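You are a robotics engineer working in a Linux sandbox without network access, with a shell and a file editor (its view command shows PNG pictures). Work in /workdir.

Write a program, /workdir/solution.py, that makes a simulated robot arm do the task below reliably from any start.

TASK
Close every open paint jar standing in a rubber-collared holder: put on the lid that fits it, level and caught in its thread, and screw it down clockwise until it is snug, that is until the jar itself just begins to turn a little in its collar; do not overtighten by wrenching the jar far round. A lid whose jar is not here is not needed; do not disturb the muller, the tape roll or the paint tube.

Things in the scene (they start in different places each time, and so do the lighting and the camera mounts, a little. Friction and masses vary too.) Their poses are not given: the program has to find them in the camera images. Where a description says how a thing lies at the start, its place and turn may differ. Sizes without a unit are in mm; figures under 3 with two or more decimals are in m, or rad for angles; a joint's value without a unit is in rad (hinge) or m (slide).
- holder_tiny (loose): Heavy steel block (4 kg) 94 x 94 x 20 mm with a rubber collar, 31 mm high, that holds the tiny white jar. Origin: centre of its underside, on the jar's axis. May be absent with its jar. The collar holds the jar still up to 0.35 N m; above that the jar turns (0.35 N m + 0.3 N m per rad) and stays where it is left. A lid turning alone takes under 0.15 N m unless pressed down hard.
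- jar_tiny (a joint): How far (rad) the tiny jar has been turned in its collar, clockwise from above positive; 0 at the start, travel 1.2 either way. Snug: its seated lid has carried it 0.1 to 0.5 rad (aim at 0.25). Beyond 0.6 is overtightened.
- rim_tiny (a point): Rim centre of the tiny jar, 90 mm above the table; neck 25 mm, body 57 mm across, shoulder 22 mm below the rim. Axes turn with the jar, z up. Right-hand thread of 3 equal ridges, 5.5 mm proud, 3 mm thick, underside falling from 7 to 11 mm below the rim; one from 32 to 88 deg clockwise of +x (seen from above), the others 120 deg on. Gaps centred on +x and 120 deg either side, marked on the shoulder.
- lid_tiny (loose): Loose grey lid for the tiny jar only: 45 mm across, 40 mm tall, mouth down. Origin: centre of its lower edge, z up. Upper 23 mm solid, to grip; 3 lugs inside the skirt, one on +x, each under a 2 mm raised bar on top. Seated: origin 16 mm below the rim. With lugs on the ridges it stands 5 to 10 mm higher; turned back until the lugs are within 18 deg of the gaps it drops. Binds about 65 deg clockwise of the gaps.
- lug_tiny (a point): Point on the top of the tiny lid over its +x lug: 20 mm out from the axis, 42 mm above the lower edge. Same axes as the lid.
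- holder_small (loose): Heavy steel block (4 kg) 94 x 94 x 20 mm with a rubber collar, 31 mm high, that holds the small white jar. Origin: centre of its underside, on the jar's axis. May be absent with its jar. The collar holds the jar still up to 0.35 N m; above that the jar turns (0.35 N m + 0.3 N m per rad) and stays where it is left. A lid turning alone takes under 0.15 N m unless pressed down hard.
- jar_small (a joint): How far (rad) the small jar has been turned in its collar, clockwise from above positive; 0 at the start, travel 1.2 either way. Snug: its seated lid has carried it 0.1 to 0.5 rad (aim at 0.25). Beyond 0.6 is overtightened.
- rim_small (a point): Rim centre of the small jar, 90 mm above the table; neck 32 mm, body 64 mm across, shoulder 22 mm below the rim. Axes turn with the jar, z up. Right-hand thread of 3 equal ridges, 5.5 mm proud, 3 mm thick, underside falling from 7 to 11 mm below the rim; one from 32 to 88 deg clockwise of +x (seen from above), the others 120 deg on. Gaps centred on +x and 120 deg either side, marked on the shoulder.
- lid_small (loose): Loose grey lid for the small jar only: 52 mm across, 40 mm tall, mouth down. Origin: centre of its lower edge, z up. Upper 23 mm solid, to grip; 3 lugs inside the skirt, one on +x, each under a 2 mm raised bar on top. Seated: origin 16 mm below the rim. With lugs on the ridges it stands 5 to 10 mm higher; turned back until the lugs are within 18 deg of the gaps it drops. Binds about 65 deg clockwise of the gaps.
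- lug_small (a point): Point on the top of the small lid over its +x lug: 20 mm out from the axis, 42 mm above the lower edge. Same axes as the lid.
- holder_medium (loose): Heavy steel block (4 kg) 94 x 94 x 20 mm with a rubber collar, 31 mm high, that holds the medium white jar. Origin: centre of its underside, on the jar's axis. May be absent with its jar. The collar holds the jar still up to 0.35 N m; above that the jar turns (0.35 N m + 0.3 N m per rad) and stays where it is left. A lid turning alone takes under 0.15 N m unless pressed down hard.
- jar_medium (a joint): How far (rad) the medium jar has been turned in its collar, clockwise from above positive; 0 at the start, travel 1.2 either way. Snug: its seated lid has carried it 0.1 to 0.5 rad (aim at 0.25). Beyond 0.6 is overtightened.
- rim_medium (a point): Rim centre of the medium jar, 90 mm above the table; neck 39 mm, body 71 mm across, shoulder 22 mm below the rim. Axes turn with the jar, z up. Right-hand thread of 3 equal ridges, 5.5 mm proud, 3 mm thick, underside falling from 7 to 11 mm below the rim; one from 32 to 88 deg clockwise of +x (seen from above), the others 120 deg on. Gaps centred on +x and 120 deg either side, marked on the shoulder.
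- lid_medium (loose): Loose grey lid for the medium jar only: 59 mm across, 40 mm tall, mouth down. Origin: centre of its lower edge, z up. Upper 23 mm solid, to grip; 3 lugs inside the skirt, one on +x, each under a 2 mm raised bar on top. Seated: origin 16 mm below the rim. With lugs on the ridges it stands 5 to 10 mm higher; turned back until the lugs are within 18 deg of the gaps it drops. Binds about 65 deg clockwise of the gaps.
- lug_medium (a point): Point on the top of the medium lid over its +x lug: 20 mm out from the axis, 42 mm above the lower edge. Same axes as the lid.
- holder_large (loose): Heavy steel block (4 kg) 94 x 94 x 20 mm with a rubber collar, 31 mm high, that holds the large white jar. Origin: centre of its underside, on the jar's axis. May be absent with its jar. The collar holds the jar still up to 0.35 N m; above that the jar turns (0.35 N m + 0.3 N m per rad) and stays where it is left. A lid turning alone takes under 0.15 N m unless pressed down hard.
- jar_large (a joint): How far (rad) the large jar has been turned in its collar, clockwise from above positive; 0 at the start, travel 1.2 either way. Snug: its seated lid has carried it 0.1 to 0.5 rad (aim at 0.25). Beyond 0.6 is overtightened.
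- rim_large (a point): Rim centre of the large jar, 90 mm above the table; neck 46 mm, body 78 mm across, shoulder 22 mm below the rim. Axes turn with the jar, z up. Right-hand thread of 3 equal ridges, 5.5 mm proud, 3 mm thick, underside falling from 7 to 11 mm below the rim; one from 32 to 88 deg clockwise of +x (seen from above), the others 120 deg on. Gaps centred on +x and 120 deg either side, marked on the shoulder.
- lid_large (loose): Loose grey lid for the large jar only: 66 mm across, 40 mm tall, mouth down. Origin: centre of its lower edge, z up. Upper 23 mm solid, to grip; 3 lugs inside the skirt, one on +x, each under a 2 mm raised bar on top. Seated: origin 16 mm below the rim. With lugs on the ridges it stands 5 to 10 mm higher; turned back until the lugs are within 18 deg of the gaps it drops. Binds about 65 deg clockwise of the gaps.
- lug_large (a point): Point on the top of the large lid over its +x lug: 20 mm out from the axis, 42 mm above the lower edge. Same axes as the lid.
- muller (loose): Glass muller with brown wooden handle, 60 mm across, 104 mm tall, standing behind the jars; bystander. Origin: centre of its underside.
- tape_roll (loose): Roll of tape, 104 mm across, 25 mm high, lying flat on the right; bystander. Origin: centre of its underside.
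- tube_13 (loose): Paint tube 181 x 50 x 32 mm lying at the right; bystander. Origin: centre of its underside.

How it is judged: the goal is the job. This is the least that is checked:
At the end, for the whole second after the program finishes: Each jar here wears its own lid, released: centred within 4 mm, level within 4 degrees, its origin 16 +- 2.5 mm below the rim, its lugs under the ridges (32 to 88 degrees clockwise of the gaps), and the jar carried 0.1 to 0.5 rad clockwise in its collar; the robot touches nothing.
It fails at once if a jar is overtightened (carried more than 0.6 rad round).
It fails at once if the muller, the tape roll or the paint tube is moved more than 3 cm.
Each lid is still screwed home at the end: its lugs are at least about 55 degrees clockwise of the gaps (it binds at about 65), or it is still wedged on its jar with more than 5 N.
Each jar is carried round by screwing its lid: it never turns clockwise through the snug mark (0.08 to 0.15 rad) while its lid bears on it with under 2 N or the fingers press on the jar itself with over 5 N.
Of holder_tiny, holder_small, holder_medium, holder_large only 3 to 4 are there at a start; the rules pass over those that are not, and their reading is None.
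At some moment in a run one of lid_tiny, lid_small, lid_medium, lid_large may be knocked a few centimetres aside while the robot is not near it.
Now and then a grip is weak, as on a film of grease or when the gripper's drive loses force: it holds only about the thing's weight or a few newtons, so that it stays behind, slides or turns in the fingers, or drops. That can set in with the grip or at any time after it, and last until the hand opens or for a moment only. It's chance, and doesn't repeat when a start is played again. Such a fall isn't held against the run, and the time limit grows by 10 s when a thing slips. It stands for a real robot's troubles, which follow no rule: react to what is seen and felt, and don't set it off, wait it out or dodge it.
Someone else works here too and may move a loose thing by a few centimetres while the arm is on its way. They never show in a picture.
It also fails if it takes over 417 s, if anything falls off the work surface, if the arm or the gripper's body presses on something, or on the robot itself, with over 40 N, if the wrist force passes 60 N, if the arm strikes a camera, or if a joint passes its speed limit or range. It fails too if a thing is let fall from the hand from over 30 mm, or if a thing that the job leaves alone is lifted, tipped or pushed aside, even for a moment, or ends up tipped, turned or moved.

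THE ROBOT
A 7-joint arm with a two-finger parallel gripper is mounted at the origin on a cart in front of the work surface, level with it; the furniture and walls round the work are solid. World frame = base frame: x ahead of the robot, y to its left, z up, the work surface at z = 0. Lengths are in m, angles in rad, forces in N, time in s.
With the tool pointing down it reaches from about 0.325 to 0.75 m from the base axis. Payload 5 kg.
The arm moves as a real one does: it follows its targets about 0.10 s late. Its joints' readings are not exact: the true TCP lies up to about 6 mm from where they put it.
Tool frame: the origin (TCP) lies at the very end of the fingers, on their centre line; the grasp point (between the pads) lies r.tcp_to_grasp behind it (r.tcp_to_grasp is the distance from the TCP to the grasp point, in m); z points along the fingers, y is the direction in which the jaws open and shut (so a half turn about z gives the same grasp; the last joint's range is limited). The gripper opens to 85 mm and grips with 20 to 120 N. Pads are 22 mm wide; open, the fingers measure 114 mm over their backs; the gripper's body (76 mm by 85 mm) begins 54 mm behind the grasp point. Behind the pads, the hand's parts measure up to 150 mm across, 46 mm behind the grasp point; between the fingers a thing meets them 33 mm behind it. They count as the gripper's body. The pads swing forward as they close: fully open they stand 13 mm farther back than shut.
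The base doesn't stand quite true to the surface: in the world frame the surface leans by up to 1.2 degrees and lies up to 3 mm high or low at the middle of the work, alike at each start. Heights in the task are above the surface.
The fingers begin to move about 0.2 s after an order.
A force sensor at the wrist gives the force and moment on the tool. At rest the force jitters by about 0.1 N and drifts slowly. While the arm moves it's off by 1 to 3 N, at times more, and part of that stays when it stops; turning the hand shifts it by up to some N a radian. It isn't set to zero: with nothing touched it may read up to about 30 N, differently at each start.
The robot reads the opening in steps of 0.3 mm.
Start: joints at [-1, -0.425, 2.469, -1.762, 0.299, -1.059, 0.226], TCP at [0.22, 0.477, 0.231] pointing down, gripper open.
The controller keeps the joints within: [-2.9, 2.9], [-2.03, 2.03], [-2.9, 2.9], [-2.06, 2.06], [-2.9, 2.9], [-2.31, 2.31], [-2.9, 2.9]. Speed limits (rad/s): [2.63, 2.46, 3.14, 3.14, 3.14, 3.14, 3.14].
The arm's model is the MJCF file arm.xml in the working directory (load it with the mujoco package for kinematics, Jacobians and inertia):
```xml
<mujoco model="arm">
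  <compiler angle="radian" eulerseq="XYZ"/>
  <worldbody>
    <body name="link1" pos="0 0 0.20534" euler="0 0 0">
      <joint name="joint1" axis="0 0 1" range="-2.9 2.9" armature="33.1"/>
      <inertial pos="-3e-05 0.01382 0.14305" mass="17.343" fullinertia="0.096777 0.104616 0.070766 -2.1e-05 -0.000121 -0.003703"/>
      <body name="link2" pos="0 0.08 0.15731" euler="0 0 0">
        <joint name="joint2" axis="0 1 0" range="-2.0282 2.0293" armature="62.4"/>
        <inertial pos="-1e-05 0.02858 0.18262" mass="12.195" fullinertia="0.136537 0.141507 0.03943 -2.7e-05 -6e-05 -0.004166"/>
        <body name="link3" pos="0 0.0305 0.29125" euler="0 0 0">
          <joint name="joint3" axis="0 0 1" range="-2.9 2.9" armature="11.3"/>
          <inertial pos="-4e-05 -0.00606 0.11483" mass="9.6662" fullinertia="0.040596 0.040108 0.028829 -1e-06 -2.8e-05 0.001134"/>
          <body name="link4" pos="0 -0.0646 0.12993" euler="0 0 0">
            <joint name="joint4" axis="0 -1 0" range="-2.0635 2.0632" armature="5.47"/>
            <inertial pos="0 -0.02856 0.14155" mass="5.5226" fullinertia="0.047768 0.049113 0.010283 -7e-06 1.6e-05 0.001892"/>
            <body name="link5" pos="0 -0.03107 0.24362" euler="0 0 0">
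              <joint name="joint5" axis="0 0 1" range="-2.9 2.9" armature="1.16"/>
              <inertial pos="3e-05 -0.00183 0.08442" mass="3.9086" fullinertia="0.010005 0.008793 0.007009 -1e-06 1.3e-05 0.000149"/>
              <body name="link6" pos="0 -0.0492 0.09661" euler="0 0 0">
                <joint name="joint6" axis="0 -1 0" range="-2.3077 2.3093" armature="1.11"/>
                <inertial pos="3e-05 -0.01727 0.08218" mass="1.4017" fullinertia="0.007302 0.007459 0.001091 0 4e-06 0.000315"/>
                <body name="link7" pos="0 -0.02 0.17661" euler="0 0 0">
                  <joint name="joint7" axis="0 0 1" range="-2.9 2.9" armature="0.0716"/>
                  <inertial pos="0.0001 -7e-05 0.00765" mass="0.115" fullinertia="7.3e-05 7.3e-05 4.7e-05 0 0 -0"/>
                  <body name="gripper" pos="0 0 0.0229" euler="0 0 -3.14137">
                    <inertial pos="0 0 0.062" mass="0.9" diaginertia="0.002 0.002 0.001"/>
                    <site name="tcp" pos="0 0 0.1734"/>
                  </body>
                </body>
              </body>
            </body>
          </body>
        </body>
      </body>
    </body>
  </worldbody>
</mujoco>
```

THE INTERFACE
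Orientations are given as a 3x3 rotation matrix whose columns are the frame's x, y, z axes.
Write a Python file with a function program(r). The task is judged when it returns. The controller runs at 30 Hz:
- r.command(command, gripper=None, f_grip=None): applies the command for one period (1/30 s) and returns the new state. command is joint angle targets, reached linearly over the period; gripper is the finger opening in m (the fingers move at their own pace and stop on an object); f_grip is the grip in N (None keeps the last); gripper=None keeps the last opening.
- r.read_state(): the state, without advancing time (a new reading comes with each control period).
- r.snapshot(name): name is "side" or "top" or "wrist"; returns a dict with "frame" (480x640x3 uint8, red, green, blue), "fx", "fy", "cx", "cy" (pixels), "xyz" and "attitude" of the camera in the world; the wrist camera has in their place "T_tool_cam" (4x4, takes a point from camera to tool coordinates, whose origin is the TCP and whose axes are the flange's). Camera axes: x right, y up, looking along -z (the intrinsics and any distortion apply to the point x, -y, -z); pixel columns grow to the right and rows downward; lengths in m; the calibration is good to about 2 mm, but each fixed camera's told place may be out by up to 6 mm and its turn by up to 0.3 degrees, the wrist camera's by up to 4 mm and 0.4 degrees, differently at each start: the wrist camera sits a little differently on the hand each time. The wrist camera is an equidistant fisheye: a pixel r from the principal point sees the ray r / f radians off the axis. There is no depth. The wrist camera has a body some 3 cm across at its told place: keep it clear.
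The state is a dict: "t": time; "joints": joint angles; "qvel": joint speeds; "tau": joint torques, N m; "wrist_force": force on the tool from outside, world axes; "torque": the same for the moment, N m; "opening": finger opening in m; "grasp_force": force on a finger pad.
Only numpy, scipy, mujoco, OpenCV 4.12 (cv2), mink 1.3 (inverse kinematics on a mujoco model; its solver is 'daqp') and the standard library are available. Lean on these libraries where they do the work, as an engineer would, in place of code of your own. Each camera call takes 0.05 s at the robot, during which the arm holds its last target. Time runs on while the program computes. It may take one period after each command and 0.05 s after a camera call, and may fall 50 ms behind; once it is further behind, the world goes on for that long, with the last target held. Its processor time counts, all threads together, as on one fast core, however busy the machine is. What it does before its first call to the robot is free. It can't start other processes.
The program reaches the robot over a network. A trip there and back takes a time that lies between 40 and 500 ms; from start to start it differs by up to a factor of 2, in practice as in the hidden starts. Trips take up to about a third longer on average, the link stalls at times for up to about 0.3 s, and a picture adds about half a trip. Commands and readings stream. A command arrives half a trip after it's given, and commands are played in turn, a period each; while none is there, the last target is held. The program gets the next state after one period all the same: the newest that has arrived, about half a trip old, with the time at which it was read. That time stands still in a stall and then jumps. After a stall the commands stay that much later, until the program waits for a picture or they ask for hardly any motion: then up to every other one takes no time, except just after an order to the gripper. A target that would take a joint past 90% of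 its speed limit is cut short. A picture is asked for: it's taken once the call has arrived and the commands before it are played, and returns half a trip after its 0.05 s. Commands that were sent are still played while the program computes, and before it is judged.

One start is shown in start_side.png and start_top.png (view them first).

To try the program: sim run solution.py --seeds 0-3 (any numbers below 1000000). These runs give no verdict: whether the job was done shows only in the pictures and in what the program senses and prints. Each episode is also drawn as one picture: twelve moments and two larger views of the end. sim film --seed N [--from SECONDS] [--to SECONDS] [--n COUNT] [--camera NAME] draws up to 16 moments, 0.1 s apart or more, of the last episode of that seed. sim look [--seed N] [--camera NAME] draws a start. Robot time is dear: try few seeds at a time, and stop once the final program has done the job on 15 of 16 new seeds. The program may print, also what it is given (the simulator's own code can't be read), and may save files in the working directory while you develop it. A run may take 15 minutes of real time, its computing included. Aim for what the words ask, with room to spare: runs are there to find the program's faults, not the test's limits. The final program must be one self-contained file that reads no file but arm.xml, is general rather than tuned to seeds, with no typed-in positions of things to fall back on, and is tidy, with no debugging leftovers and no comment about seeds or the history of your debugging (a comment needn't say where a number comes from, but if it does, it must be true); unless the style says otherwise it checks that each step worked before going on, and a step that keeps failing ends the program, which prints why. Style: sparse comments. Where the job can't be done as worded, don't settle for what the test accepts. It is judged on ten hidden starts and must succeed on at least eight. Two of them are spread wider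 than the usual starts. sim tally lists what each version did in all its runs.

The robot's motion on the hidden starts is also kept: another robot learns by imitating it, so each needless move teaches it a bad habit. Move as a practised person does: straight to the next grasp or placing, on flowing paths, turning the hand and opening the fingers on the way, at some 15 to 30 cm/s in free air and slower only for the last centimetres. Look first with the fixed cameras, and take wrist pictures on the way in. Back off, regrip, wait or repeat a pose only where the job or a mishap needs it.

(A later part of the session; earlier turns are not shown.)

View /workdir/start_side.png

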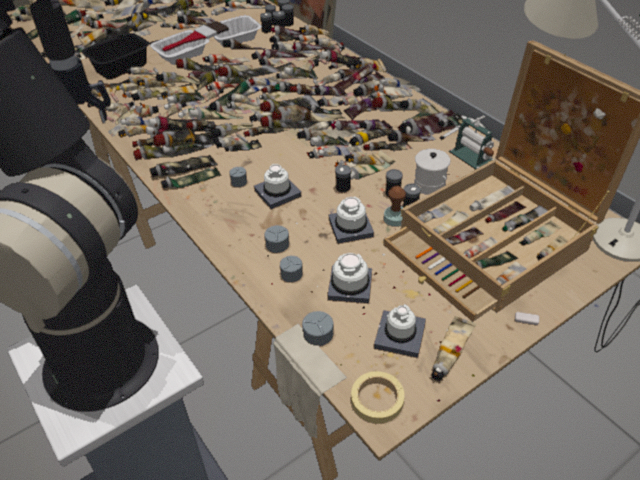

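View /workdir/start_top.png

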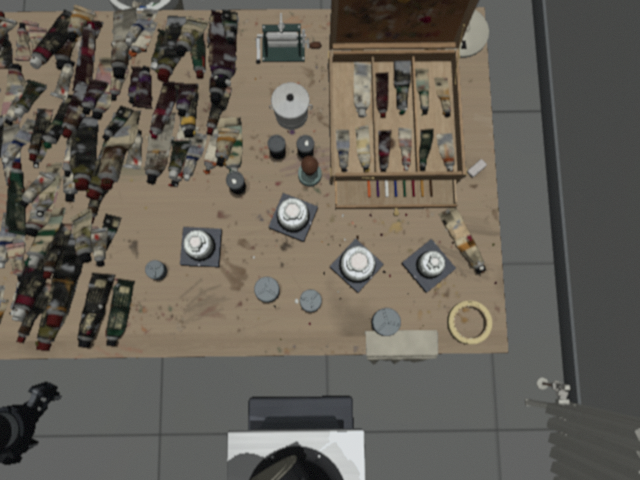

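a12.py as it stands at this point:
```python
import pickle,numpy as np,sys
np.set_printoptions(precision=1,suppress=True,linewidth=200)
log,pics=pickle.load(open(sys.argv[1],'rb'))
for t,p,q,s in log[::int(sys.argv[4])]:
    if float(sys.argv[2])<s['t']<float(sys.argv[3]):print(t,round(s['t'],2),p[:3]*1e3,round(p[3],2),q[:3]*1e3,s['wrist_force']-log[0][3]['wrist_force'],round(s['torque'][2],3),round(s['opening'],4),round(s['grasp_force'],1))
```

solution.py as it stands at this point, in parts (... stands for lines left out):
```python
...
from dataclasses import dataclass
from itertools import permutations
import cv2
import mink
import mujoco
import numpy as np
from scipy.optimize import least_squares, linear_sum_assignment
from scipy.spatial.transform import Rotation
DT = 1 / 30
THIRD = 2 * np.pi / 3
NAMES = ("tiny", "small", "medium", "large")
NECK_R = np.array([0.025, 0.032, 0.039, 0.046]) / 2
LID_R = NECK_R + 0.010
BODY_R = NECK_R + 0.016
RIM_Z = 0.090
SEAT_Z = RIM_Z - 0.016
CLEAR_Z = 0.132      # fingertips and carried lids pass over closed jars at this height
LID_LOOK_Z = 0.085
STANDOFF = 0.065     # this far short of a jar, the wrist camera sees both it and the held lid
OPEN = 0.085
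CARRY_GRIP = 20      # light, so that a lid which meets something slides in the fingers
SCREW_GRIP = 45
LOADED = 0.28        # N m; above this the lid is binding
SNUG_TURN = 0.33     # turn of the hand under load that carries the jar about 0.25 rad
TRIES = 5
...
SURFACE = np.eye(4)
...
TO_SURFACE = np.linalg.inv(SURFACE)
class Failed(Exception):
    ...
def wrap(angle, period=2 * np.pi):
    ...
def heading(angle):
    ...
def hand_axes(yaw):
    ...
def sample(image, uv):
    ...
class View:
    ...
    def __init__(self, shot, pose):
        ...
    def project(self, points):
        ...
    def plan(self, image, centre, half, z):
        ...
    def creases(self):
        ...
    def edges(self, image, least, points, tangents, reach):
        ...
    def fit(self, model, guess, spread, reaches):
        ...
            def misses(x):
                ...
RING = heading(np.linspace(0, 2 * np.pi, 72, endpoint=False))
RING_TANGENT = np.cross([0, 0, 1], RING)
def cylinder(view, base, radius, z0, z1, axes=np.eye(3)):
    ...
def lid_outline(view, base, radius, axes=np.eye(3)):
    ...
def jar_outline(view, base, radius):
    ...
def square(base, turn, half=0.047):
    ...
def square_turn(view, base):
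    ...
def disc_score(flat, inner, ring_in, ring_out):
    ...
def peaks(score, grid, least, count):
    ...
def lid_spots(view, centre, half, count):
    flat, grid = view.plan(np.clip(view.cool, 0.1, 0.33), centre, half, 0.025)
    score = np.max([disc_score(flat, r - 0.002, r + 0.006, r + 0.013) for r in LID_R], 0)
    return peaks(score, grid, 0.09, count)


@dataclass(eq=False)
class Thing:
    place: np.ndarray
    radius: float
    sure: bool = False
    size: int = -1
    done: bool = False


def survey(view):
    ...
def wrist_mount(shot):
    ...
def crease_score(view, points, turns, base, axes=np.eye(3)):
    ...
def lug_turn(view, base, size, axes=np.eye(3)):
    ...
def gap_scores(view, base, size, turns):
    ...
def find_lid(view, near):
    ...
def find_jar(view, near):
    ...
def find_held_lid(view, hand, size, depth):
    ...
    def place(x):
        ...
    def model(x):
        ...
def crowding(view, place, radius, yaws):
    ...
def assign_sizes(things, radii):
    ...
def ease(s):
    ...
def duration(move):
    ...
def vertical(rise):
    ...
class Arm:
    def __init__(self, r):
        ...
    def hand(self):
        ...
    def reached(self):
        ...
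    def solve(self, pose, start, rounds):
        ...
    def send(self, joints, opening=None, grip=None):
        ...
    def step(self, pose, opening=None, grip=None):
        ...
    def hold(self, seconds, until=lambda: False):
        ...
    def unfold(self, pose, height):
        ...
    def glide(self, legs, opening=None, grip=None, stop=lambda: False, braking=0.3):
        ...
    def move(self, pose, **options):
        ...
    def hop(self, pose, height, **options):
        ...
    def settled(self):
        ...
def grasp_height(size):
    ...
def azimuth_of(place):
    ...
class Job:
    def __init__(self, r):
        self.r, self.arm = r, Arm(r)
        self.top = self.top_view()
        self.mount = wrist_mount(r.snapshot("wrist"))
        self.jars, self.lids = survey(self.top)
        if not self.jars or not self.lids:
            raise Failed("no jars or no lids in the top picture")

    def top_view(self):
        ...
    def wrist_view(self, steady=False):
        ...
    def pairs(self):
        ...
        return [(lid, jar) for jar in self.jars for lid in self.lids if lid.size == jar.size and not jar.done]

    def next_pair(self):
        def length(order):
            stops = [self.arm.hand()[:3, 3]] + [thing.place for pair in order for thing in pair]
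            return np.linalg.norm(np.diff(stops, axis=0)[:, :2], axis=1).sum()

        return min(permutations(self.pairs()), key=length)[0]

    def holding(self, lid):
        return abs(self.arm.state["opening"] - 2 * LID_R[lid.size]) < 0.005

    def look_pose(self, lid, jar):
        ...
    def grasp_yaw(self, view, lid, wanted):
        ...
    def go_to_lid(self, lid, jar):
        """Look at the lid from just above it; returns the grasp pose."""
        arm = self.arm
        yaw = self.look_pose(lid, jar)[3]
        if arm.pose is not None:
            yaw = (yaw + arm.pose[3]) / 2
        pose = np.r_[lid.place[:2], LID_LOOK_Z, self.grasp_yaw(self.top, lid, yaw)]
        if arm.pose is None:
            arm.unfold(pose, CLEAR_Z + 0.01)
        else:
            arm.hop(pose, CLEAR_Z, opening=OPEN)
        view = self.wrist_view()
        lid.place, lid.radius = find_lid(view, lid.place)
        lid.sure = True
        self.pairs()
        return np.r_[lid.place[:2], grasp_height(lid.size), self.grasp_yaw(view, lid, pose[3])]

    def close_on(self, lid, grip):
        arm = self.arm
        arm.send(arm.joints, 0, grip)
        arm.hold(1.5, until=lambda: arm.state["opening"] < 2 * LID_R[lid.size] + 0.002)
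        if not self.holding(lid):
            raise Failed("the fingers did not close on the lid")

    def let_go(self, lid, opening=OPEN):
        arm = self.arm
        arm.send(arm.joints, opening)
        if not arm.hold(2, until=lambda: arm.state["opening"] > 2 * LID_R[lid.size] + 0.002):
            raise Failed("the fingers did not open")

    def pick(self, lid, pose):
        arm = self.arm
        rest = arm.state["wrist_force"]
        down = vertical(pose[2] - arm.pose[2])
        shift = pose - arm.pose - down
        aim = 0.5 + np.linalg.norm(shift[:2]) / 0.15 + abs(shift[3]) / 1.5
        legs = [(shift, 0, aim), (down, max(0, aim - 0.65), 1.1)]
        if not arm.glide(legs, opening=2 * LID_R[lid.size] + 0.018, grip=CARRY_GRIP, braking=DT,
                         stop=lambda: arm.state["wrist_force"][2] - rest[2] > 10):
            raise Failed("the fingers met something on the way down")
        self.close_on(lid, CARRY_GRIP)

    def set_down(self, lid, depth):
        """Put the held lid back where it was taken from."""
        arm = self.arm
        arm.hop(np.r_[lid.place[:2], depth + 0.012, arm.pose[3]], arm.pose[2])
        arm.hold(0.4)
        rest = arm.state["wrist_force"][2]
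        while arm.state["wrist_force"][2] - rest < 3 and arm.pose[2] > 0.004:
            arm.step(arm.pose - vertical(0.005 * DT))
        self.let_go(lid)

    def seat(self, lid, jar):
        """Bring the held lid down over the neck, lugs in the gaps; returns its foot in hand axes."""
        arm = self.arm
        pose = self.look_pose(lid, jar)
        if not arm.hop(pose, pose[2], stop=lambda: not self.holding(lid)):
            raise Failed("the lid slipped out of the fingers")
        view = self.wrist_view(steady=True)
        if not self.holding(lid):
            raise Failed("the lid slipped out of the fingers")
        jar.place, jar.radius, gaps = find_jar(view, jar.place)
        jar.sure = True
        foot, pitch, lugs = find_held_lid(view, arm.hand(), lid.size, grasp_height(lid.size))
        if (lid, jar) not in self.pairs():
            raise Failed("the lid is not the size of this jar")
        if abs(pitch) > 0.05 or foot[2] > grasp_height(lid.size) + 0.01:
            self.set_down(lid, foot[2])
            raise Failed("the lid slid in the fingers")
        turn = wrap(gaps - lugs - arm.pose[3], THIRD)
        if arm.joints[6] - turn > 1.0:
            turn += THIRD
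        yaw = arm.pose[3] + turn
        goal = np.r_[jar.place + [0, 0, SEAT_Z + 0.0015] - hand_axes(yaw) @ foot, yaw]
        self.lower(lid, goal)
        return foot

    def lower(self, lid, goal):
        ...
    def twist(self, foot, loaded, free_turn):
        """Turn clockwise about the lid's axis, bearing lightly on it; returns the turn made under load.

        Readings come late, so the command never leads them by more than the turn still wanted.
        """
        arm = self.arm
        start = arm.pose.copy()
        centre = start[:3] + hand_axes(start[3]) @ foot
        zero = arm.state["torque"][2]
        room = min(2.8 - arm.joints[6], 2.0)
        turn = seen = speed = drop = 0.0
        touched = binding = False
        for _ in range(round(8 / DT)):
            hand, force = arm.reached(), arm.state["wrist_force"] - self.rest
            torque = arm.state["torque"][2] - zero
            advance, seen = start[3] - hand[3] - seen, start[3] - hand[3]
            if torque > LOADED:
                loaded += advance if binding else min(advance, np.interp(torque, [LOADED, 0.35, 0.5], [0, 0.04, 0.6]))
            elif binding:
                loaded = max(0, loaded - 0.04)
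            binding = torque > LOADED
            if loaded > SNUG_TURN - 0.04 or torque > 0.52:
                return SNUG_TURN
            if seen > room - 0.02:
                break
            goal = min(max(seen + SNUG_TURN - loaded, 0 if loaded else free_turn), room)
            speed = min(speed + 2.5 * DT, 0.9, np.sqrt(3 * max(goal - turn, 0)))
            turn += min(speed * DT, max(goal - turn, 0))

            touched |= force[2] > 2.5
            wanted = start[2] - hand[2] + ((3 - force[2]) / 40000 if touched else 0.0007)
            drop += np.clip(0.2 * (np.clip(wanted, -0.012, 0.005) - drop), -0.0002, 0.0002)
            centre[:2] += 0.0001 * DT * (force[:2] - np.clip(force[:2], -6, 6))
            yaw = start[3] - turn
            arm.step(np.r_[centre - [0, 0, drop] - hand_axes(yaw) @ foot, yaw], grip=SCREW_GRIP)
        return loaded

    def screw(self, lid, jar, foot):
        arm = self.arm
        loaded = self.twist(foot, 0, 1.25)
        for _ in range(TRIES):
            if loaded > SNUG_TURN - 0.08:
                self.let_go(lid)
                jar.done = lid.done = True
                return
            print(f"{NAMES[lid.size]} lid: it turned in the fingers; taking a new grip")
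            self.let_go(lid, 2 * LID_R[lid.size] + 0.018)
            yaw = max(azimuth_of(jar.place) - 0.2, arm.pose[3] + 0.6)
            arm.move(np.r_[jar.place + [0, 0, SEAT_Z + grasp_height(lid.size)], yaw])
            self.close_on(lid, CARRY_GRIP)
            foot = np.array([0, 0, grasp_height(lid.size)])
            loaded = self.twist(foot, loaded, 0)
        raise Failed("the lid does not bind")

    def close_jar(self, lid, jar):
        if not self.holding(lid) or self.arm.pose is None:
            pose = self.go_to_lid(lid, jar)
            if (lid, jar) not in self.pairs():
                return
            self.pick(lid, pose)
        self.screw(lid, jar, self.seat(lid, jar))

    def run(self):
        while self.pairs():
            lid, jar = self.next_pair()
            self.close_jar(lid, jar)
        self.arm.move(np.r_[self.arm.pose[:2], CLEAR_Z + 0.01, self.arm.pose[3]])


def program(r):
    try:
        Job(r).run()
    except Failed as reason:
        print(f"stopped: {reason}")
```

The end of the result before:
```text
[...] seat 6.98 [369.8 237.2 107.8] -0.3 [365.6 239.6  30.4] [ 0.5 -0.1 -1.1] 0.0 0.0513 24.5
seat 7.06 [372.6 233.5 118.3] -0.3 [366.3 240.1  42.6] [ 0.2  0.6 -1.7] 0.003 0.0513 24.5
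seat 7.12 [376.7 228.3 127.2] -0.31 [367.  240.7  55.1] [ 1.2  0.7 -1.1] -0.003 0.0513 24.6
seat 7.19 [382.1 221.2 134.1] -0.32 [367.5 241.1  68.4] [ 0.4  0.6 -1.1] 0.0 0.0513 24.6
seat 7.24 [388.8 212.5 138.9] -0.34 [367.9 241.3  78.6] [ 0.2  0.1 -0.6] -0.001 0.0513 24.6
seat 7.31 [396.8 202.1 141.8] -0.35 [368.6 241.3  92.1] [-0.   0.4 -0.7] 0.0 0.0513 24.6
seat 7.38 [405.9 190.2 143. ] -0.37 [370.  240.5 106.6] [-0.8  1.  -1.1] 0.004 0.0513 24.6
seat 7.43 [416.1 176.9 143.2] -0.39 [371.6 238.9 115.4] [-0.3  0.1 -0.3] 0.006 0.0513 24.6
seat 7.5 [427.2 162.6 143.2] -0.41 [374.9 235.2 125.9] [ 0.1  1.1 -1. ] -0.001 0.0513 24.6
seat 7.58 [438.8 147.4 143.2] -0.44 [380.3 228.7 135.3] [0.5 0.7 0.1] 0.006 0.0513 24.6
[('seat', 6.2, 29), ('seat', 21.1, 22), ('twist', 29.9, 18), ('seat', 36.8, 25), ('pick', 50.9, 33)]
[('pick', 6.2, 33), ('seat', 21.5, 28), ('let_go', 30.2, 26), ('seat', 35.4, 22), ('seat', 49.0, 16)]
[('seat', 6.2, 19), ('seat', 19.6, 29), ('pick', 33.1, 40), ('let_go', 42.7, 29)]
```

```bash
cd /workdir; cat > scan.py <<'E'
import pickle,numpy as np,sys
for f in sys.argv[1:]:
    log,pics=pickle.load(open(f,'rb'));o=np.array([l[3]['opening'] for l in log]);g=np.array([l[3]['grasp_force'] for l in log])
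    w=[i for i in range(3,len(o)-3) if 0.5<g[i]<14 and np.ptp(o[i-3:i+4])<.002]
    print(f,[(log[i][0],round(log[i][3]['t'],1),round(g[i],1)) for i in w[::4]])
E
python scan.py d/r_*.pkl; python a12.py d/r_21915419.pkl 39.5 43.3 2; python a12.py d/r_21915419.pkl 32.6 34.5 2
```

```text
d/r_21890518.pkl []
d/r_21890632.pkl []
d/r_21891924.pkl []
d/r_21894328.pkl []
d/r_21906255.pkl [('seat', 6.0, np.float64(7.3)), ('seat', 6.1, np.float64(4.2)), ('seat', 6.3, np.float64(3.6)), ('seat', 6.4, np.float64(2.5))]
d/r_21915419.pkl [('let_go', 14.9, np.float64(1.9)), ('seat', 33.5, np.float64(11.8)), ('seat', 33.7, np.float64(6.9))]
d/r_21920383.pkl [('seat', 8.5, np.float64(10.6))]
d/r_21920815.pkl []
seat 39.58 [ 474.6 -285.9   94.2] -1.13 [ 474.6 -285.9   97.9] [ 0.5  0.3 -0.3] 0.008 0.0586 14.8
seat 39.62 [ 474.6 -285.9   93.6] -1.13 [ 474.7 -286.    97.4] [ 0.6  0.3 -0.1] 0.013 0.0586 14.8
seat 39.67 [ 474.6 -285.9   92.9] -1.13 [ 474.6 -285.9   96.9] [ 0.4  0.3 -0. ] 0.014 0.0586 14.8
seat 39.76 [ 474.6 -285.9   92.2] -1.13 [ 474.7 -285.9   96.1] [ 0.3 -0.  -0. ] 0.012 0.0586 14.8
seat 39.84 [ 474.6 -285.9   91.6] -1.13 [ 474.7 -285.9   95.2] [ 0.2  0.1 -0.5] 0.01 0.0586 14.8
seat 39.91 [ 474.6 -285.9   91.5] -1.13 [ 474.6 -285.9   94.5] [ 0.1  0.2 -0.3] 0.011 0.0586 14.8
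twist 39.96 [ 474.6 -285.9   91.7] -1.14 [ 474.6 -286.    94. ] [ 0.2 -0.2 -0.2] 0.009 0.0586 14.8
twist 40.04 [ 474.6 -285.9   92.1] -1.15 [ 474.6 -285.9   93.2] [ 0.2 -0.1 -0.4] 0.011 0.0586 14.8
twist 40.08 [ 474.6 -285.9   92.2] -1.18 [ 474.7 -285.9   92.8] [ 0.6  0.1 -0.7] 0.013 0.0586 14.8
twist 40.17 [ 474.7 -285.9   92. ] -1.21 [ 474.7 -285.9   91.9] [ 0.1 -0.3 -0.7] 0.009 0.0586 14.8
twist 40.24 [ 474.7 -285.9   91.7] -1.26 [ 474.5 -285.8   91.4] [ 0.3  0.4 -0.8] 0.012 0.0586 14.8
twist 40.3 [ 474.7 -285.9   91.3] -1.32 [ 474.2 -285.7   91.3] [ 0.4  0.5 -1. ] 0.017 0.0586 14.8
twist 40.33 [ 474.7 -285.9   91.1] -1.38 [ 474.2 -285.7   91.3] [ 0.3  0.5 -1.1] 0.012 0.0586 14.8
twist 40.43 [ 474.8 -285.9   91. ] -1.44 [ 474.5 -286.2   92.3] [ 0.5 -0.1 -0.9] 0.01 0.0586 14.8
twist 40.5 [ 474.8 -285.9   91.2] -1.5 [ 474.8 -286.3   92.4] [ 0.6 -0.1 -0.6] 0.017 0.0586 14.8
twist 40.53 [ 474.8 -285.9   91.4] -1.56 [ 474.8 -286.3   92.3] [-0.2 -0.2 -0.5] 0.013 0.0586 14.8
twist 40.63 [ 474.8 -285.9   91.4] -1.62 [ 474.7 -286.1   91.6] [-0.1  0.1 -0.7] 0.014 0.0586 14.8
twist 40.71 [ 474.9 -285.9   91.1] -1.68 [ 474.5 -285.9   90.9] [-0.4 -0.1 -0.4] 0.011 0.0586 14.8
twist 40.76 [ 474.9 -285.9   90.7] -1.74 [ 474.4 -285.8   90.6] [-0.3  0.1  0.4] 0.019 0.0586 14.8
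twist 40.84 [ 474.9 -285.9   90.4] -1.8 [ 474.5 -285.7   90.6] [0.8 0.9 0.9] 0.013 0.0586 14.9
twist 40.89 [ 474.9 -285.9   90.3] -1.86 [ 474.6 -285.7   90.8] [-0.1  0.3 -0.2] 0.014 0.0586 14.8
twist 40.98 [ 475.  -285.9   90.2] -1.92 [ 474.8 -285.8   91. ] [ 0.9 -0.2 -0.2] 0.016 0.0586 14.8
twist 41.02 [ 475.  -285.9   90.3] -1.98 [ 474.8 -285.8   91. ] [ 0.7  0.4 -0.2] 0.019 0.0586 14.8
twist 41.1 [ 475.  -285.9   90.2] -2.04 [ 474.8 -285.8   90.6] [-0.2 -0.1  1.3] 0.028 0.0586 14.9
twist 41.17 [ 475.  -285.9   90.1] -2.1 [ 474.8 -285.9   90.3] [ 0.6 -0.3  1.4] 0.034 0.0586 15.2
twist 41.24 [ 475.1 -285.9   89.9] -2.16 [ 474.8 -285.9   90. ] [0.4 0.1 2.2] 0.029 0.0586 15.3
twist 41.31 [ 475.1 -286.    89.9] -2.21 [ 474.8 -285.9   90. ] [0.8 0.  1.9] 0.03 0.0586 15.3
twist 41.36 [ 475.1 -286.    90. ] -2.26 [ 474.8 -285.9   90. ] [ 0.8 -0.8  1. ] 0.029 0.0586 15.3
twist 41.42 [ 475.1 -286.    90. ] -2.29 [ 474.9 -285.9   90. ] [-0.4 -1.2  0.1] 0.023 0.0586 15.3
twist 41.5 [ 475.1 -286.    90. ] -2.33 [ 475.  -285.9   90. ] [0.2 0.4 0.7] 0.044 0.0586 15.3
twist 41.57 [ 475.1 -286.    89.9] -2.37 [ 475.  -286.    89.8] [1.2 0.5 0.5] 0.059 0.0586 15.3
twist 41.64 [ 475.1 -286.    89.9] -2.41 [ 475.  -286.    89.8] [-0.2 -0.3  8.9] 0.09 0.0576 46.1
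twist 41.7 [ 475.2 -286.    89.9] -2.46 [ 475.1 -285.9   89.8] [-1.8 -0.5  5.4] 0.135 0.0576 46.6
twist 41.77 [ 475.2 -286.    89.9] -2.5 [ 475.4 -285.8   89.8] [-1.  -1.5  2.9] 0.232 0.0576 47.2
twist 41.83 [ 475.2 -286.1   89.8] -2.54 [ 475.5 -285.6   89.7] [-0.6 -3.   0.9] 0.353 0.0576 47.7
twist 41.89 [ 475.2 -286.1   89.8] -2.58 [ 475.5 -285.6   89.8] [ 0.6 -3.1 -1.3] 0.371 0.0576 48.3
twist 41.98 [ 475.2 -286.1   89.7] -2.61 [ 475.5 -285.6   89.8] [ 2.2 -1.7 -2.7] 0.392 0.0576 48.5
twist 42.04 [ 475.2 -286.1   89.7] -2.63 [ 475.5 -285.6   89.8] [ 1.9 -1.9 -0.8] 0.406 0.0576 48.5
twist 42.11 [ 475.2 -286.1   89.7] -2.65 [ 475.5 -285.7   89.7] [ 1.2 -1.1  1.1] 0.416 0.0576 48.5
twist 42.17 [ 475.2 -286.1   89.7] -2.66 [ 475.6 -285.6   89.7] [ 1.3 -0.9  3.5] 0.421 0.0576 48.6
twist 42.22 [ 475.2 -286.1   89.7] -2.66 [ 475.6 -285.7   89.7] [ 0.8 -0.9  4.6] 0.424 0.0576 48.7
twist 42.3 [ 475.2 -286.1   89.7] -2.66 [ 475.6 -285.7   89.6] [ 0.5 -0.7  6.8] 0.429 0.0576 48.9
let_go 42.38 [ 475.2 -286.1   89.7] -2.66 [ 475.6 -285.7   89.6] [ 0.1 -0.5  6.5] 0.428 0.0576 48.9
let_go 42.42 [ 475.2 -286.1   89.7] -2.66 [ 475.6 -285.7   89.6] [ 0.8 -0.3  5.5] 0.424 0.0576 48.9
let_go 42.5 [ 475.2 -286.1   89.7] -2.66 [ 475.6 -285.6   89.6] [ 0.3 -1.1  4.4] 0.424 0.0576 48.9
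let_go 42.58 [ 475.2 -286.1   89.7] -2.66 [ 475.6 -285.6   89.6] [ 0.4 -1.8  0. ] 0.412 0.0576 48.8
let_go 42.64 [ 475.2 -286.1   89.7] -2.66 [ 475.6 -285.6   89.8] [ 1.6 -1.6 -8.5] 0.416 0.0576 49.7
let_go 42.69 [ 475.2 -286.1   89.7] -2.66 [ 475.5 -285.7   89.8] [  3.4   1.5 -10.3] 0.439 0.0576 50.1
let_go 42.76 [ 475.2 -286.1   89.7] -2.66 [ 475.4 -285.8   89.8] [0.7 0.4 0.7] 0.002 0.0622 0.0
let_go 42.84 [ 475.2 -286.1   89.8] -2.66 [ 475.3 -286.    89.8] [ 0.2  0.6 -0.3] 0.003 0.0738 0.0
let_go 42.91 [ 475.2 -286.1   90.7] -2.66 [ 475.3 -286.    89.8] [ 0.2  0.8 -0.4] -0.001 0.0824 0.0
let_go 42.95 [ 475.2 -286.1   92.8] -2.66 [ 475.3 -286.1   89.8] [ 0.2  0.9 -0.4] 0.003 0.0847 0.0
let_go 43.01 [ 475.2 -286.1   96.3] -2.66 [ 475.3 -286.1   89.8] [-0.   0.9 -0.4] 0.009 0.0851 0.0
let_go 43.08 [ 475.2 -286.1  101. ] -2.66 [ 475.1 -286.3   89.7] [ 0.1  0.8 -0.3] 0.003 0.0851 0.0
let_go 43.12 [ 475.2 -286.1  106.8] -2.66 [ 474.9 -286.2   89.5] [ 0.2  0.7 -0.3] 0.01 0.0851 0.0
let_go 43.24 [ 475.2 -286.1  113.2] -2.66 [ 475.  -285.3   90.3] [ 0.5  0.4 -0.1] 0.005 0.0851 0.0
pick 32.64 [397.7 209.4   9.7] -0.65 [396.1 208.2  13. ] [ 1.   0.  -0.1] 0.006 0.0771 0.0
pick 32.75 [397.7 209.4   9.7] -0.65 [396.6 208.7   9.8] [0.6 0.4 0.2] 0.012 0.0771 0.0
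pick 32.81 [397.7 209.4   9.7] -0.65 [397.3 209.1   9.6] [0.6 0.3 0.5] 0.006 0.0771 0.0
pick 32.88 [397.7 209.4   9.7] -0.65 [397.8 209.6  10. ] [ 0.7 -0.  -0.1] 0.016 0.0771 0.0
pick 32.94 [397.7 209.4   9.7] -0.65 [398.3 209.8  10.5] [ 1.  -0.2  0.2] 0.01 0.0771 0.0
pick 33.01 [397.7 209.4   9.7] -0.65 [398.6 210.1  10.9] [0.6 0.3 0.3] 0.013 0.0771 0.0
pick 33.08 [397.7 209.4   9.7] -0.65 [398.6 210.1  11. ] [1.  0.4 0.3] 0.013 0.0679 0.0
pick 33.14 [397.7 209.4   9.7] -0.65 [398.3 209.7  10.9] [-10.7 -14.6  35.4] -0.051 0.0596 20.3
seat 33.2 [397.7 209.4   9.9] -0.65 [398.  209.4  10.8] [-2.5 -2.  29.8] -0.052 0.0586 22.3
seat 33.24 [397.7 209.4  11. ] -0.65 [398.1 209.4  10.9] [-2.5 -1.9 30. ] -0.056 0.0586 22.3
seat 33.33 [397.7 209.4  13.7] -0.65 [398.1 209.4  10.8] [-1.  -2.4 17.6] -0.04 0.0586 26.3
seat 33.42 [397.7 209.4  18.4] -0.65 [398.1 209.4  10.8] [-0.7 -2.2 15.1] -0.039 0.0586 23.3
seat 33.48 [397.7 209.4  25.1] -0.65 [398.1 209.4  10.8] [-0.3 -0.3 13.9] -0.021 0.0589 15.8
seat 33.55 [397.7 209.4  33.8] -0.65 [398.1 209.4  11.1] [ 0.7 -0.8  8.9] -0.019 0.0589 11.8
seat 33.62 [397.7 209.4  44.3] -0.65 [397.6 209.2  12.4] [ 1.   0.4 -1.2] 0.009 0.0589 3.4
seat 33.68 [397.7 209.4  56.1] -0.65 [396.4 208.6  15.7] [ 0.8  1.  -2.1] 0.014 0.0586 6.9
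seat 33.74 [397.7 209.4  68.8] -0.65 [395.5 208.   20.5] [ 1.3  0.4 -1.3] 0.005 0.0586 12.5
seat 33.82 [397.7 209.2  81.7] -0.65 [395.7 208.   30.1] [ 0.   0.9 -1.1] 0.009 0.0586 14.6
seat 33.88 [397.9 208.2  94.4] -0.65 [396.6 208.4  41.1] [ 0.4  0.6 -1.2] 0.007 0.0586 14.8
seat 33.95 [398.1 206.1 106.3] -0.65 [397.4 208.8  53.6] [ 0.6 -0.1 -1.7] 0.014 0.0586 14.8
seat 34.02 [398.5 202.6 116.9] -0.66 [398.1 209.   66.9] [ 1.  -0.9 -0.3] 0.007 0.0586 14.8
seat 34.08 [399.2 197.4 125.7] -0.66 [398.5 209.1  78.8] [ 1.7 -0.3 -0.8] 0.013 0.0586 14.8
seat 34.15 [400.1 190.3 132.6] -0.67 [398.9 208.8  93.8] [ 0.8 -0.3 -1.2] 0.006 0.0586 14.8
seat 34.19 [401.2 181.3 137.4] -0.68 [399.  208.2 101.7] [ 1.5 -0.4 -0.4] 0.016 0.0586 14.8
seat 34.28 [402.5 170.3 140.3] -0.69 [399.5 205.3 117.4] [ 0.8  0.4 -0.7] 0.008 0.0586 14.8
seat 34.35 [404.1 157.3 141.5] -0.71 [400.1 201.  126.9] [ 1.   0.6 -0.3] 0.016 0.0586 14.8
seat 34.41 [405.9 142.4 141.7] -0.72 [400.8 195.4 133.6] [-0.6 -0.  -1.1] 0.011 0.0586 14.8
seat 34.48 [407.9 125.8 141.7] -0.74 [402.7 185.8 139.6] [1.2 1.3 0.3] 0.015 0.0586 14.8
```

```bash
cd /workdir; python - <<'E'
s=open('part2.py').read()
s=s.replace('''            wanted = start[2] - hand[2] + ((3 - force[2]) / 40000 if touched else 0.0007)
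''','''            sunk = start[2] - hand[2]
            wanted = sunk + (3 - force[2]) / 50000 if touched else max(sunk + 0.0008, drop)
''')
a=s.index("    def close_on");b=s.index("    def let_go")
s=s[:a]+'''    def close_on(self, lid):
        """Close the fingers, rising a little so that the pads, which swing forward, don't press the lid down."""
        arm = self.arm
        for t in np.arange(0, 2, DT):
            arm.step(arm.pose + vertical(0.006 * DT if t < 0.5 else 0), 0, CARRY_GRIP)
            if t > 0.3 and arm.state["opening"] < 2 * LID_R[lid.size] + 0.002:
                break
        if not self.holding(lid):
            raise Failed("the fingers did not close on the lid")

'''+s[b:]
s=s.replace("self.close_on(lid, CARRY_GRIP)","self.close_on(lid)")
s=s.replace("return np.r_[lid.place[:2], grasp_height(lid.size), self","return np.r_[lid.place[:2], grasp_height(lid.size) - 0.003, self")
s=s.replace("SEAT_Z + grasp_height(lid.size)], yaw])","SEAT_Z + grasp_height(lid.size) - 0.003], yaw])")
s=s.replace("foot[2] > grasp_height(lid.size) + 0.01:","foot[2] > grasp_height(lid.size) + 0.013:")
s=s.replace('''        while arm.state["wrist_force"][2] - rest < 3 and arm.pose[2] > 0.004:
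            arm.step(arm.pose - vertical(0.005 * DT))
''','''        while arm.state["wrist_force"][2] - rest < 3 and arm.pose[2] > depth + 0.002:
            arm.step(arm.pose - vertical(0.008 * DT))
''')
a=s.index("    def close_jar");b=s.index("def program")
s=s[:a]+'''    def recover(self, lid):
        arm = self.arm
        if self.held is lid and not self.holding(lid):
            self.held = None
            lid.place = np.r_[self.last_held[:2], 0]
            arm.move(np.r_[arm.pose[:2], CLEAR_Z + 0.02, arm.pose[3]], opening=OPEN)
            self.wrist_view()

    def close_jar(self, lid, jar):
        if self.held is not lid:
            pose = self.go_to_lid(lid, jar)
            if (lid, jar) not in self.pairs():
                return
            self.pick(lid, pose)
        self.screw(lid, jar, self.seat(lid, jar))

    def run(self):
        while self.pairs():
            lid, jar = self.next_pair()
            try:
                self.close_jar(lid, jar)
            except Failed as reason:
                print(f"{NAMES[lid.size]} lid: {reason}", round(self.arm.state["t"], 1), self.last_held)
                lid.failures += 1
                if lid.failures == TRIES:
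                    raise
                self.recover(lid)
        self.arm.move(np.r_[self.arm.pose[:2], CLEAR_Z + 0.01, self.arm.pose[3]])


'''+s[b:]
s=s.replace('''        return abs(self.arm.state["opening"] - 2 * LID_R[lid.size]) < 0.005
''','''        held = abs(self.arm.state["opening"] - 2 * LID_R[lid.size]) < 0.005
        if held:
            self.last_held = self.arm.reached()
        return held
''')
s=s.replace('''            raise Failed("the fingers did not close on the lid")
''','''            raise Failed("the fingers did not close on the lid")
        self.held = lid
''').replace('''        arm.send(arm.joints, opening)
''','''        arm.send(arm.joints, opening)
        self.held = None
''').replace('''        self.r, self.arm = r, Arm(r)
''','''        self.r, self.arm = r, Arm(r)
        self.held = self.last_held = self.rest = None
''').replace('''        return min(permutations(self.pairs()), key=length)[0]''','''        return min(permutations(self.pairs()), key=lambda order: (order[0][0] is not self.held, length(order)))[0]''')
open('part2.py','w').write(s)
s=open('part1.py').read()
s=s.replace("    done: bool = False\n","    done: bool = False\n    failures: int = 0\n")
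open('part1.py','w').write(s)
s=open('devtail.py').read()
s=s.replace("    finally:\n","""    finally:
        o=np.array([l[3]['opening'] for l in log]);g=np.array([l[3]['grasp_force'] for l in log])
        w=[i for i in range(3,len(o)-3) if 0.5<g[i]<15 and np.ptp(o[i-3:i+4])<.002 and log[i][0]!='let_go']
        print('weak',[f"{log[i][3]['t']:.1f}:{g[i]:.0f}" for i in w[::10]])
        F=np.array([np.linalg.norm(l[3]['wrist_force']-log[0][3]['wrist_force']) for l in log])
        print('peaks',[(log[i][0],round(log[i][3]['t'],1),round(F[i])) for i in range(1,len(F)-1) if F[i]>22 and i-max(0,i-20)==F[max(0,i-20):i+20].argmax()])
""")
open('devtail.py','w').write(s)
E
cat part1.py part2.py > solution.py;cat solution.py devtail.py > dev.py; sim run dev.py --seeds 4-11
```

```text
seed 4: ran (61.18 s, 0.52 s of it while the program computed)
  peaks (forces smoothed over 0.04 s; joint_speed as a share of its limit): {'wrist_N': 17.0, 'joint_speed': 0.64}
  printed:
    0.9 survey [array([56.1, 62.8, 69.7, 76.8]), array([45.5, 50.8, 59. , 65.4])] 1.0
    9.5 find_held_lid large [-0.3 -0.1  0.7] pitch 0.000 0.53
    14.9 twist 0.33 bind 61 end 80 tq 0.472 Fz -3..9 Fxy 5 drop 1.1
    22.6 find_held_lid medium [-0.8 -0.   0.5] pitch 0.000 0.65
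    28.1 twist 0.33 bind 63 end 81 tq 0.424 Fz -3..15 Fxy 3 drop 0.6
    36.6 find_held_lid small [-0.4 -0.   0.2] pitch -0.000 0.75
    43.0 twist 0.33 bind 63 end 81 tq 0.462 Fz -1..14 Fxy 6 drop 0.7
    51.8 find_held_lid tiny [-1.7 -0.  -0.6] pitch 0.000 0.65
    57.9 twist 0.33 bind 76 end 95 tq 0.428 Fz -1..8 Fxy 3 drop 2.0
    weak []
    peaks [('let_go', 15.4, 26)]
    d/r_21951244.pkl pics 10
seed 5: ran (65.97 s, 0.34 s of it while the program computed)
  peaks (forces smoothed over 0.04 s; joint_speed as a share of its limit): {'wrist_N': 31.07, 'joint_speed': 0.65}; upsets: ['lid_large knocked at 64.5 s']
  printed:
    0.9 survey [array([56.8, 63.7, 70.4]), array([44.1, 51.4, 58. , 66.9])] 1.0
    8.1 find_held_lid tiny [-1.4  0.1 -0.3] pitch -0.000 0.65
    14.8 twist 0.00 bind -0 end 114 tq 0.173 Fz -1..15 Fxy 4 drop 0.8
    tiny lid: it turned in the fingers; taking a new grip
    21.2 twist 0.00 bind -0 end 114 tq -0.252 Fz -27..4 Fxy 5 drop 4.8
    tiny lid: it turned in the fingers; taking a new grip
    24.6 twist 0.33 bind 0 end 14 tq 0.553 Fz -30..4 Fxy 6 drop 1.3
    32.9 find_held_lid small [-1.1  0.1  0.2] pitch -0.000 0.83
    39.9 twist 0.19 bind 104 end 114 tq 0.324 Fz -6..12 Fxy 4 drop 1.2
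    small lid: it turned in the fingers; taking a new grip
    45.0 twist 0.33 bind 20 end 27 tq 0.471 Fz -16..11 Fxy 8 drop -0.8
    53.4 find_held_lid medium [0.  0.1 0. ] pitch 0.000 0.57
    60.3 twist 0.00 bind -0 end 114 tq 0.208 Fz -0..14 Fxy 5 drop 1.2
    medium lid: it turned in the fingers; taking a new grip
    62.8 twist 0.33 bind 0 end 12 tq 0.474 Fz -20..3 Fxy 7 drop 0.7
    weak ['18.7:15', '43.2:9', '43.5:9', '43.9:7', '44.2:9', '44.5:9']
    peaks [('twist', 17.4, 28), ('twist', 24.4, 31)]
    d/r_21961076.pkl pics 8
seed 6: ran (75.67 s, 0.46 s of it while the program computed)
  peaks (forces smoothed over 0.04 s; joint_speed as a share of its limit): {'wrist_N': 12.04, 'joint_speed': 0.63}; upsets: ['lid_tiny knocked at 37.0 s']
  printed:
    0.8 survey [array([56.3, 62.6, 70. , 75.8]), array([45.5, 50.5, 59. , 66.1])] 1.0
    8.3 find_held_lid medium [-0.9  0.1 -0. ] pitch 0.000 0.75
    14.8 twist 0.33 bind 79 end 96 tq 0.345 Fz -6..10 Fxy 6 drop 1.1
    23.5 find_held_lid tiny [ 1.4 -0.1 11.3] pitch -0.000 0.79
    29.9 twist 0.33 bind 76 end 94 tq 0.382 Fz -3..12 Fxy 5 drop 0.7
    38.7 find_held_lid large [ 2.5  0.1 13.4] pitch -0.000 0.61
    large lid: the lid slid in the fingers 44.0 [0.6 0.2 0.1 1.3]
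    51.2 find_held_lid large [-0.4 -0.1 -0.1] pitch 0.000 0.56
    58.1 twist 0.33 bind 97 end 114 tq 0.353 Fz -0..12 Fxy 6 drop 0.6
    66.6 find_held_lid small [ 0.4 -0.   0.2] pitch 0.000 0.68
    72.6 twist 0.33 bind 64 end 83 tq 0.403 Fz -1..9 Fxy 5 drop 0.4
    weak ['20.3:10', '20.7:7', '35.4:3']
    peaks [('pick', 5.9, 24)]
    d/r_21958197.pkl pics 12
seed 7: ran (44.87 s, 0.37 s of it while the program computed)
  peaks (forces smoothed over 0.04 s; joint_speed as a share of its limit): {'wrist_N': 13.43, 'joint_speed': 0.63}; upsets: ['lid_small knocked at 33.3 s']
  printed:
    0.8 survey [array([56.9, 63.7, 70.5]), array([45.8, 51.9, 58. , 64.6])] 0.99
    8.3 find_held_lid medium [-0.7 -0.1  0.2] pitch 0.000 0.75
    14.7 twist 0.33 bind 64 end 83 tq 0.360 Fz -3..9 Fxy 5 drop 1.1
    21.8 find_held_lid small [-1.7 -0.1  0.7] pitch 0.000 0.88
    27.5 twist 0.33 bind 68 end 86 tq 0.370 Fz -2..11 Fxy 4 drop 0.9
    36.1 find_held_lid tiny [-1.8 -0.1  4.6] pitch -0.000 0.82
    41.6 twist 0.33 bind 65 end 83 tq 0.452 Fz -4..9 Fxy 4 drop 0.3
    weak ['33.1:10']
    peaks []
    d/r_21946545.pkl pics 8
seed 8: ran (68.06 s, 0.41 s of it while the program computed)
  peaks (forces smoothed over 0.04 s; joint_speed as a share of its limit): {'wrist_N': 18.4, 'joint_speed': 0.67}; upsets: ['lid_tiny was moved 16 mm at 8.1 s', 'lid_large knocked at 17.2 s']
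  printed:
    0.8 survey [array([58.2, 64.5, 71.1, 78.1]), array([45.4, 51.4, 59.2, 67.7])] 1.0
    9.5 find_held_lid medium [0.9 0.1 0.5] pitch 0.000 0.88
    15.8 twist 0.33 bind 62 end 80 tq 0.429 Fz -4..9 Fxy 4 drop 1.0
    24.4 find_held_lid small [-0.1  0.   0.4] pitch 0.000 0.92
    30.7 twist 0.33 bind 86 end 103 tq 0.382 Fz -1..9 Fxy 3 drop 2.5
    large lid: the lid slipped out of the fingers 36.9 [0.4 0.1 0.  0.1]
    44.8 find_held_lid large [-0.8  0.1  0.1] pitch 0.000 0.69
    50.9 twist 0.33 bind 63 end 82 tq 0.423 Fz -5..10 Fxy 5 drop 1.2
    59.3 find_held_lid tiny [-2.   0.1  0.4] pitch -0.000 0.74
    65.0 twist 0.33 bind 68 end 86 tq 0.393 Fz -1..8 Fxy 4 drop 0.5
    weak ['28.7:9', '36.1:2', '36.4:1']
    peaks [('let_go', 51.4, 25)]
    d/r_21974420.pkl pics 12
seed 9: ran (63.01 s, 0.37 s of it while the program computed)
  peaks (forces smoothed over 0.04 s; joint_speed as a share of its limit): {'wrist_N': 35.97, 'joint_speed': 0.63}; upsets: ['lid_tiny was moved 22 mm at 3.3 s', 'lid_large knocked at 43.3 s']
  printed:
    1.1 survey [array([58.2, 64.8, 78.2]), array([44.9, 51. , 61.3, 66.8])] 0.99
    8.6 find_held_lid tiny [ 0.3  0.1 14.6] pitch -0.000 0.64
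    tiny lid: the lid slid in the fingers 12.4 [0.5 0.2 0.1 0.1]
    18.1 find_held_lid tiny [-1.3  0.   0.1] pitch -0.000 0.71
    24.0 twist 0.33 bind 65 end 84 tq 0.401 Fz -3..10 Fxy 5 drop 1.9
    32.0 find_held_lid large [ 0.  -0.   1.4] pitch 0.000 0.68
    38.1 twist 0.33 bind 65 end 83 tq 0.360 Fz -8..8 Fxy 3 drop 1.3
    small lid: the lid slipped out of the fingers 45.3 [ 0.4 -0.3  0.  -0.5]
    53.3 find_held_lid small [-1.3  0.  -0.2] pitch -0.000 0.89
    59.5 twist 0.33 bind 64 end 82 tq 0.463 Fz -16..8 Fxy 4 drop 1.5
    weak ['6.5:9', '6.9:3', '44.6:2']
    peaks [('pick', 29.4, 52)]
    d/r_21973541.pkl pics 12
seed 10: ran (63.51 s, 0.63 s of it while the program computed)
  peaks (forces smoothed over 0.04 s; joint_speed as a share of its limit): {'wrist_N': 31.2, 'joint_speed': 0.63}; upsets: ['lid_small knocked at 21.4 s']
  printed:
    0.9 survey [array([64.3, 71.4, 78.5]), array([45.3, 51.3, 59.7, 66.5])] 1.0
    8.4 find_held_lid small [-1.7 -0.   1.4] pitch 0.000 0.69
    15.8 twist 0.00 bind -0 end 114 tq 0.155 Fz -10..8 Fxy 5 drop 1.5
    small lid: it turned in the fingers; taking a new grip
    18.8 twist 0.33 bind 0 end 15 tq 0.493 Fz -31..2 Fxy 4 drop 1.0
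    26.5 find_held_lid medium [-2.  -0.   0.5] pitch 0.000 0.67
    33.6 twist 0.00 bind -0 end 114 tq 0.211 Fz -1..15 Fxy 5 drop 0.7
    medium lid: it turned in the fingers; taking a new grip
    36.6 twist 0.33 bind 0 end 18 tq 0.518 Fz -28..-7 Fxy 5 drop 1.2
    large lid: the lid slipped out of the fingers 42.9 [0.5 0.1 0.  0.1]
    50.5 find_held_lid large [-1.4 -0.   0.8] pitch 0.000 0.56
    57.2 twist 0.18 bind 102 end 114 tq 0.345 Fz -1..10 Fxy 6 drop 0.9
    large lid: it turned in the fingers; taking a new grip
    60.4 twist 0.33 bind 0 end 8 tq 0.668 Fz -16..-5 Fxy 3 drop 0.6
    weak ['42.0:13', '42.3:2']
    peaks [('twist', 18.6, 33), ('twist', 36.2, 30)]
    d/r_21980224.pkl pics 10
seed 11: ran (63.01 s, 0.47 s of it while the program computed)
  peaks (forces smoothed over 0.04 s; joint_speed as a share of its limit): {'wrist_N': 13.7, 'joint_speed': 0.64}; upsets: ['lid_medium knocked at 25.7 s']
  printed:
    1.1 survey [array([59.7, 65.9, 72.6, 79. ]), array([44.7, 50.7, 59.1, 65.7])] 1.0
    10.3 find_held_lid small [-0.   0.1 -0.2] pitch -0.000 0.85
    17.0 twist 0.33 bind 65 end 83 tq 0.382 Fz -4..13 Fxy 5 drop 1.0
    25.2 find_held_lid large [-1.   0.1 -0.5] pitch -0.000 0.58
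    31.2 twist 0.33 bind 62 end 81 tq 0.384 Fz 0..15 Fxy 5 drop 0.6
    39.2 find_held_lid tiny [-0.9  0.   0. ] pitch -0.000 0.78
    45.1 twist 0.33 bind 63 end 80 tq 0.407 Fz -1..12 Fxy 7 drop 0.8
    53.5 find_held_lid medium [-1.6  0.   0.1] pitch -0.000 0.72
    59.7 twist 0.33 bind 62 end 80 tq 0.360 Fz -1..9 Fxy 4 drop 1.1
    weak []
    peaks []
    d/r_21979883.pkl pics 10
seed 4 drawn, picture: /workdir/pics/film_24_4.png
seed 5 drawn, picture: /workdir/pics/film_24_5.png
seed 6 drawn, picture: /workdir/pics/film_24_6.png
seed 7 drawn, picture: /workdir/pics/film_24_7.png
seed 8 drawn, picture: /workdir/pics/film_24_8.png
seed 9 drawn, picture: /workdir/pics/film_24_9.png
seed 10 drawn, picture: /workdir/pics/film_24_10.png
seed 11 drawn, picture: /workdir/pics/film_24_11.png
8 run
```

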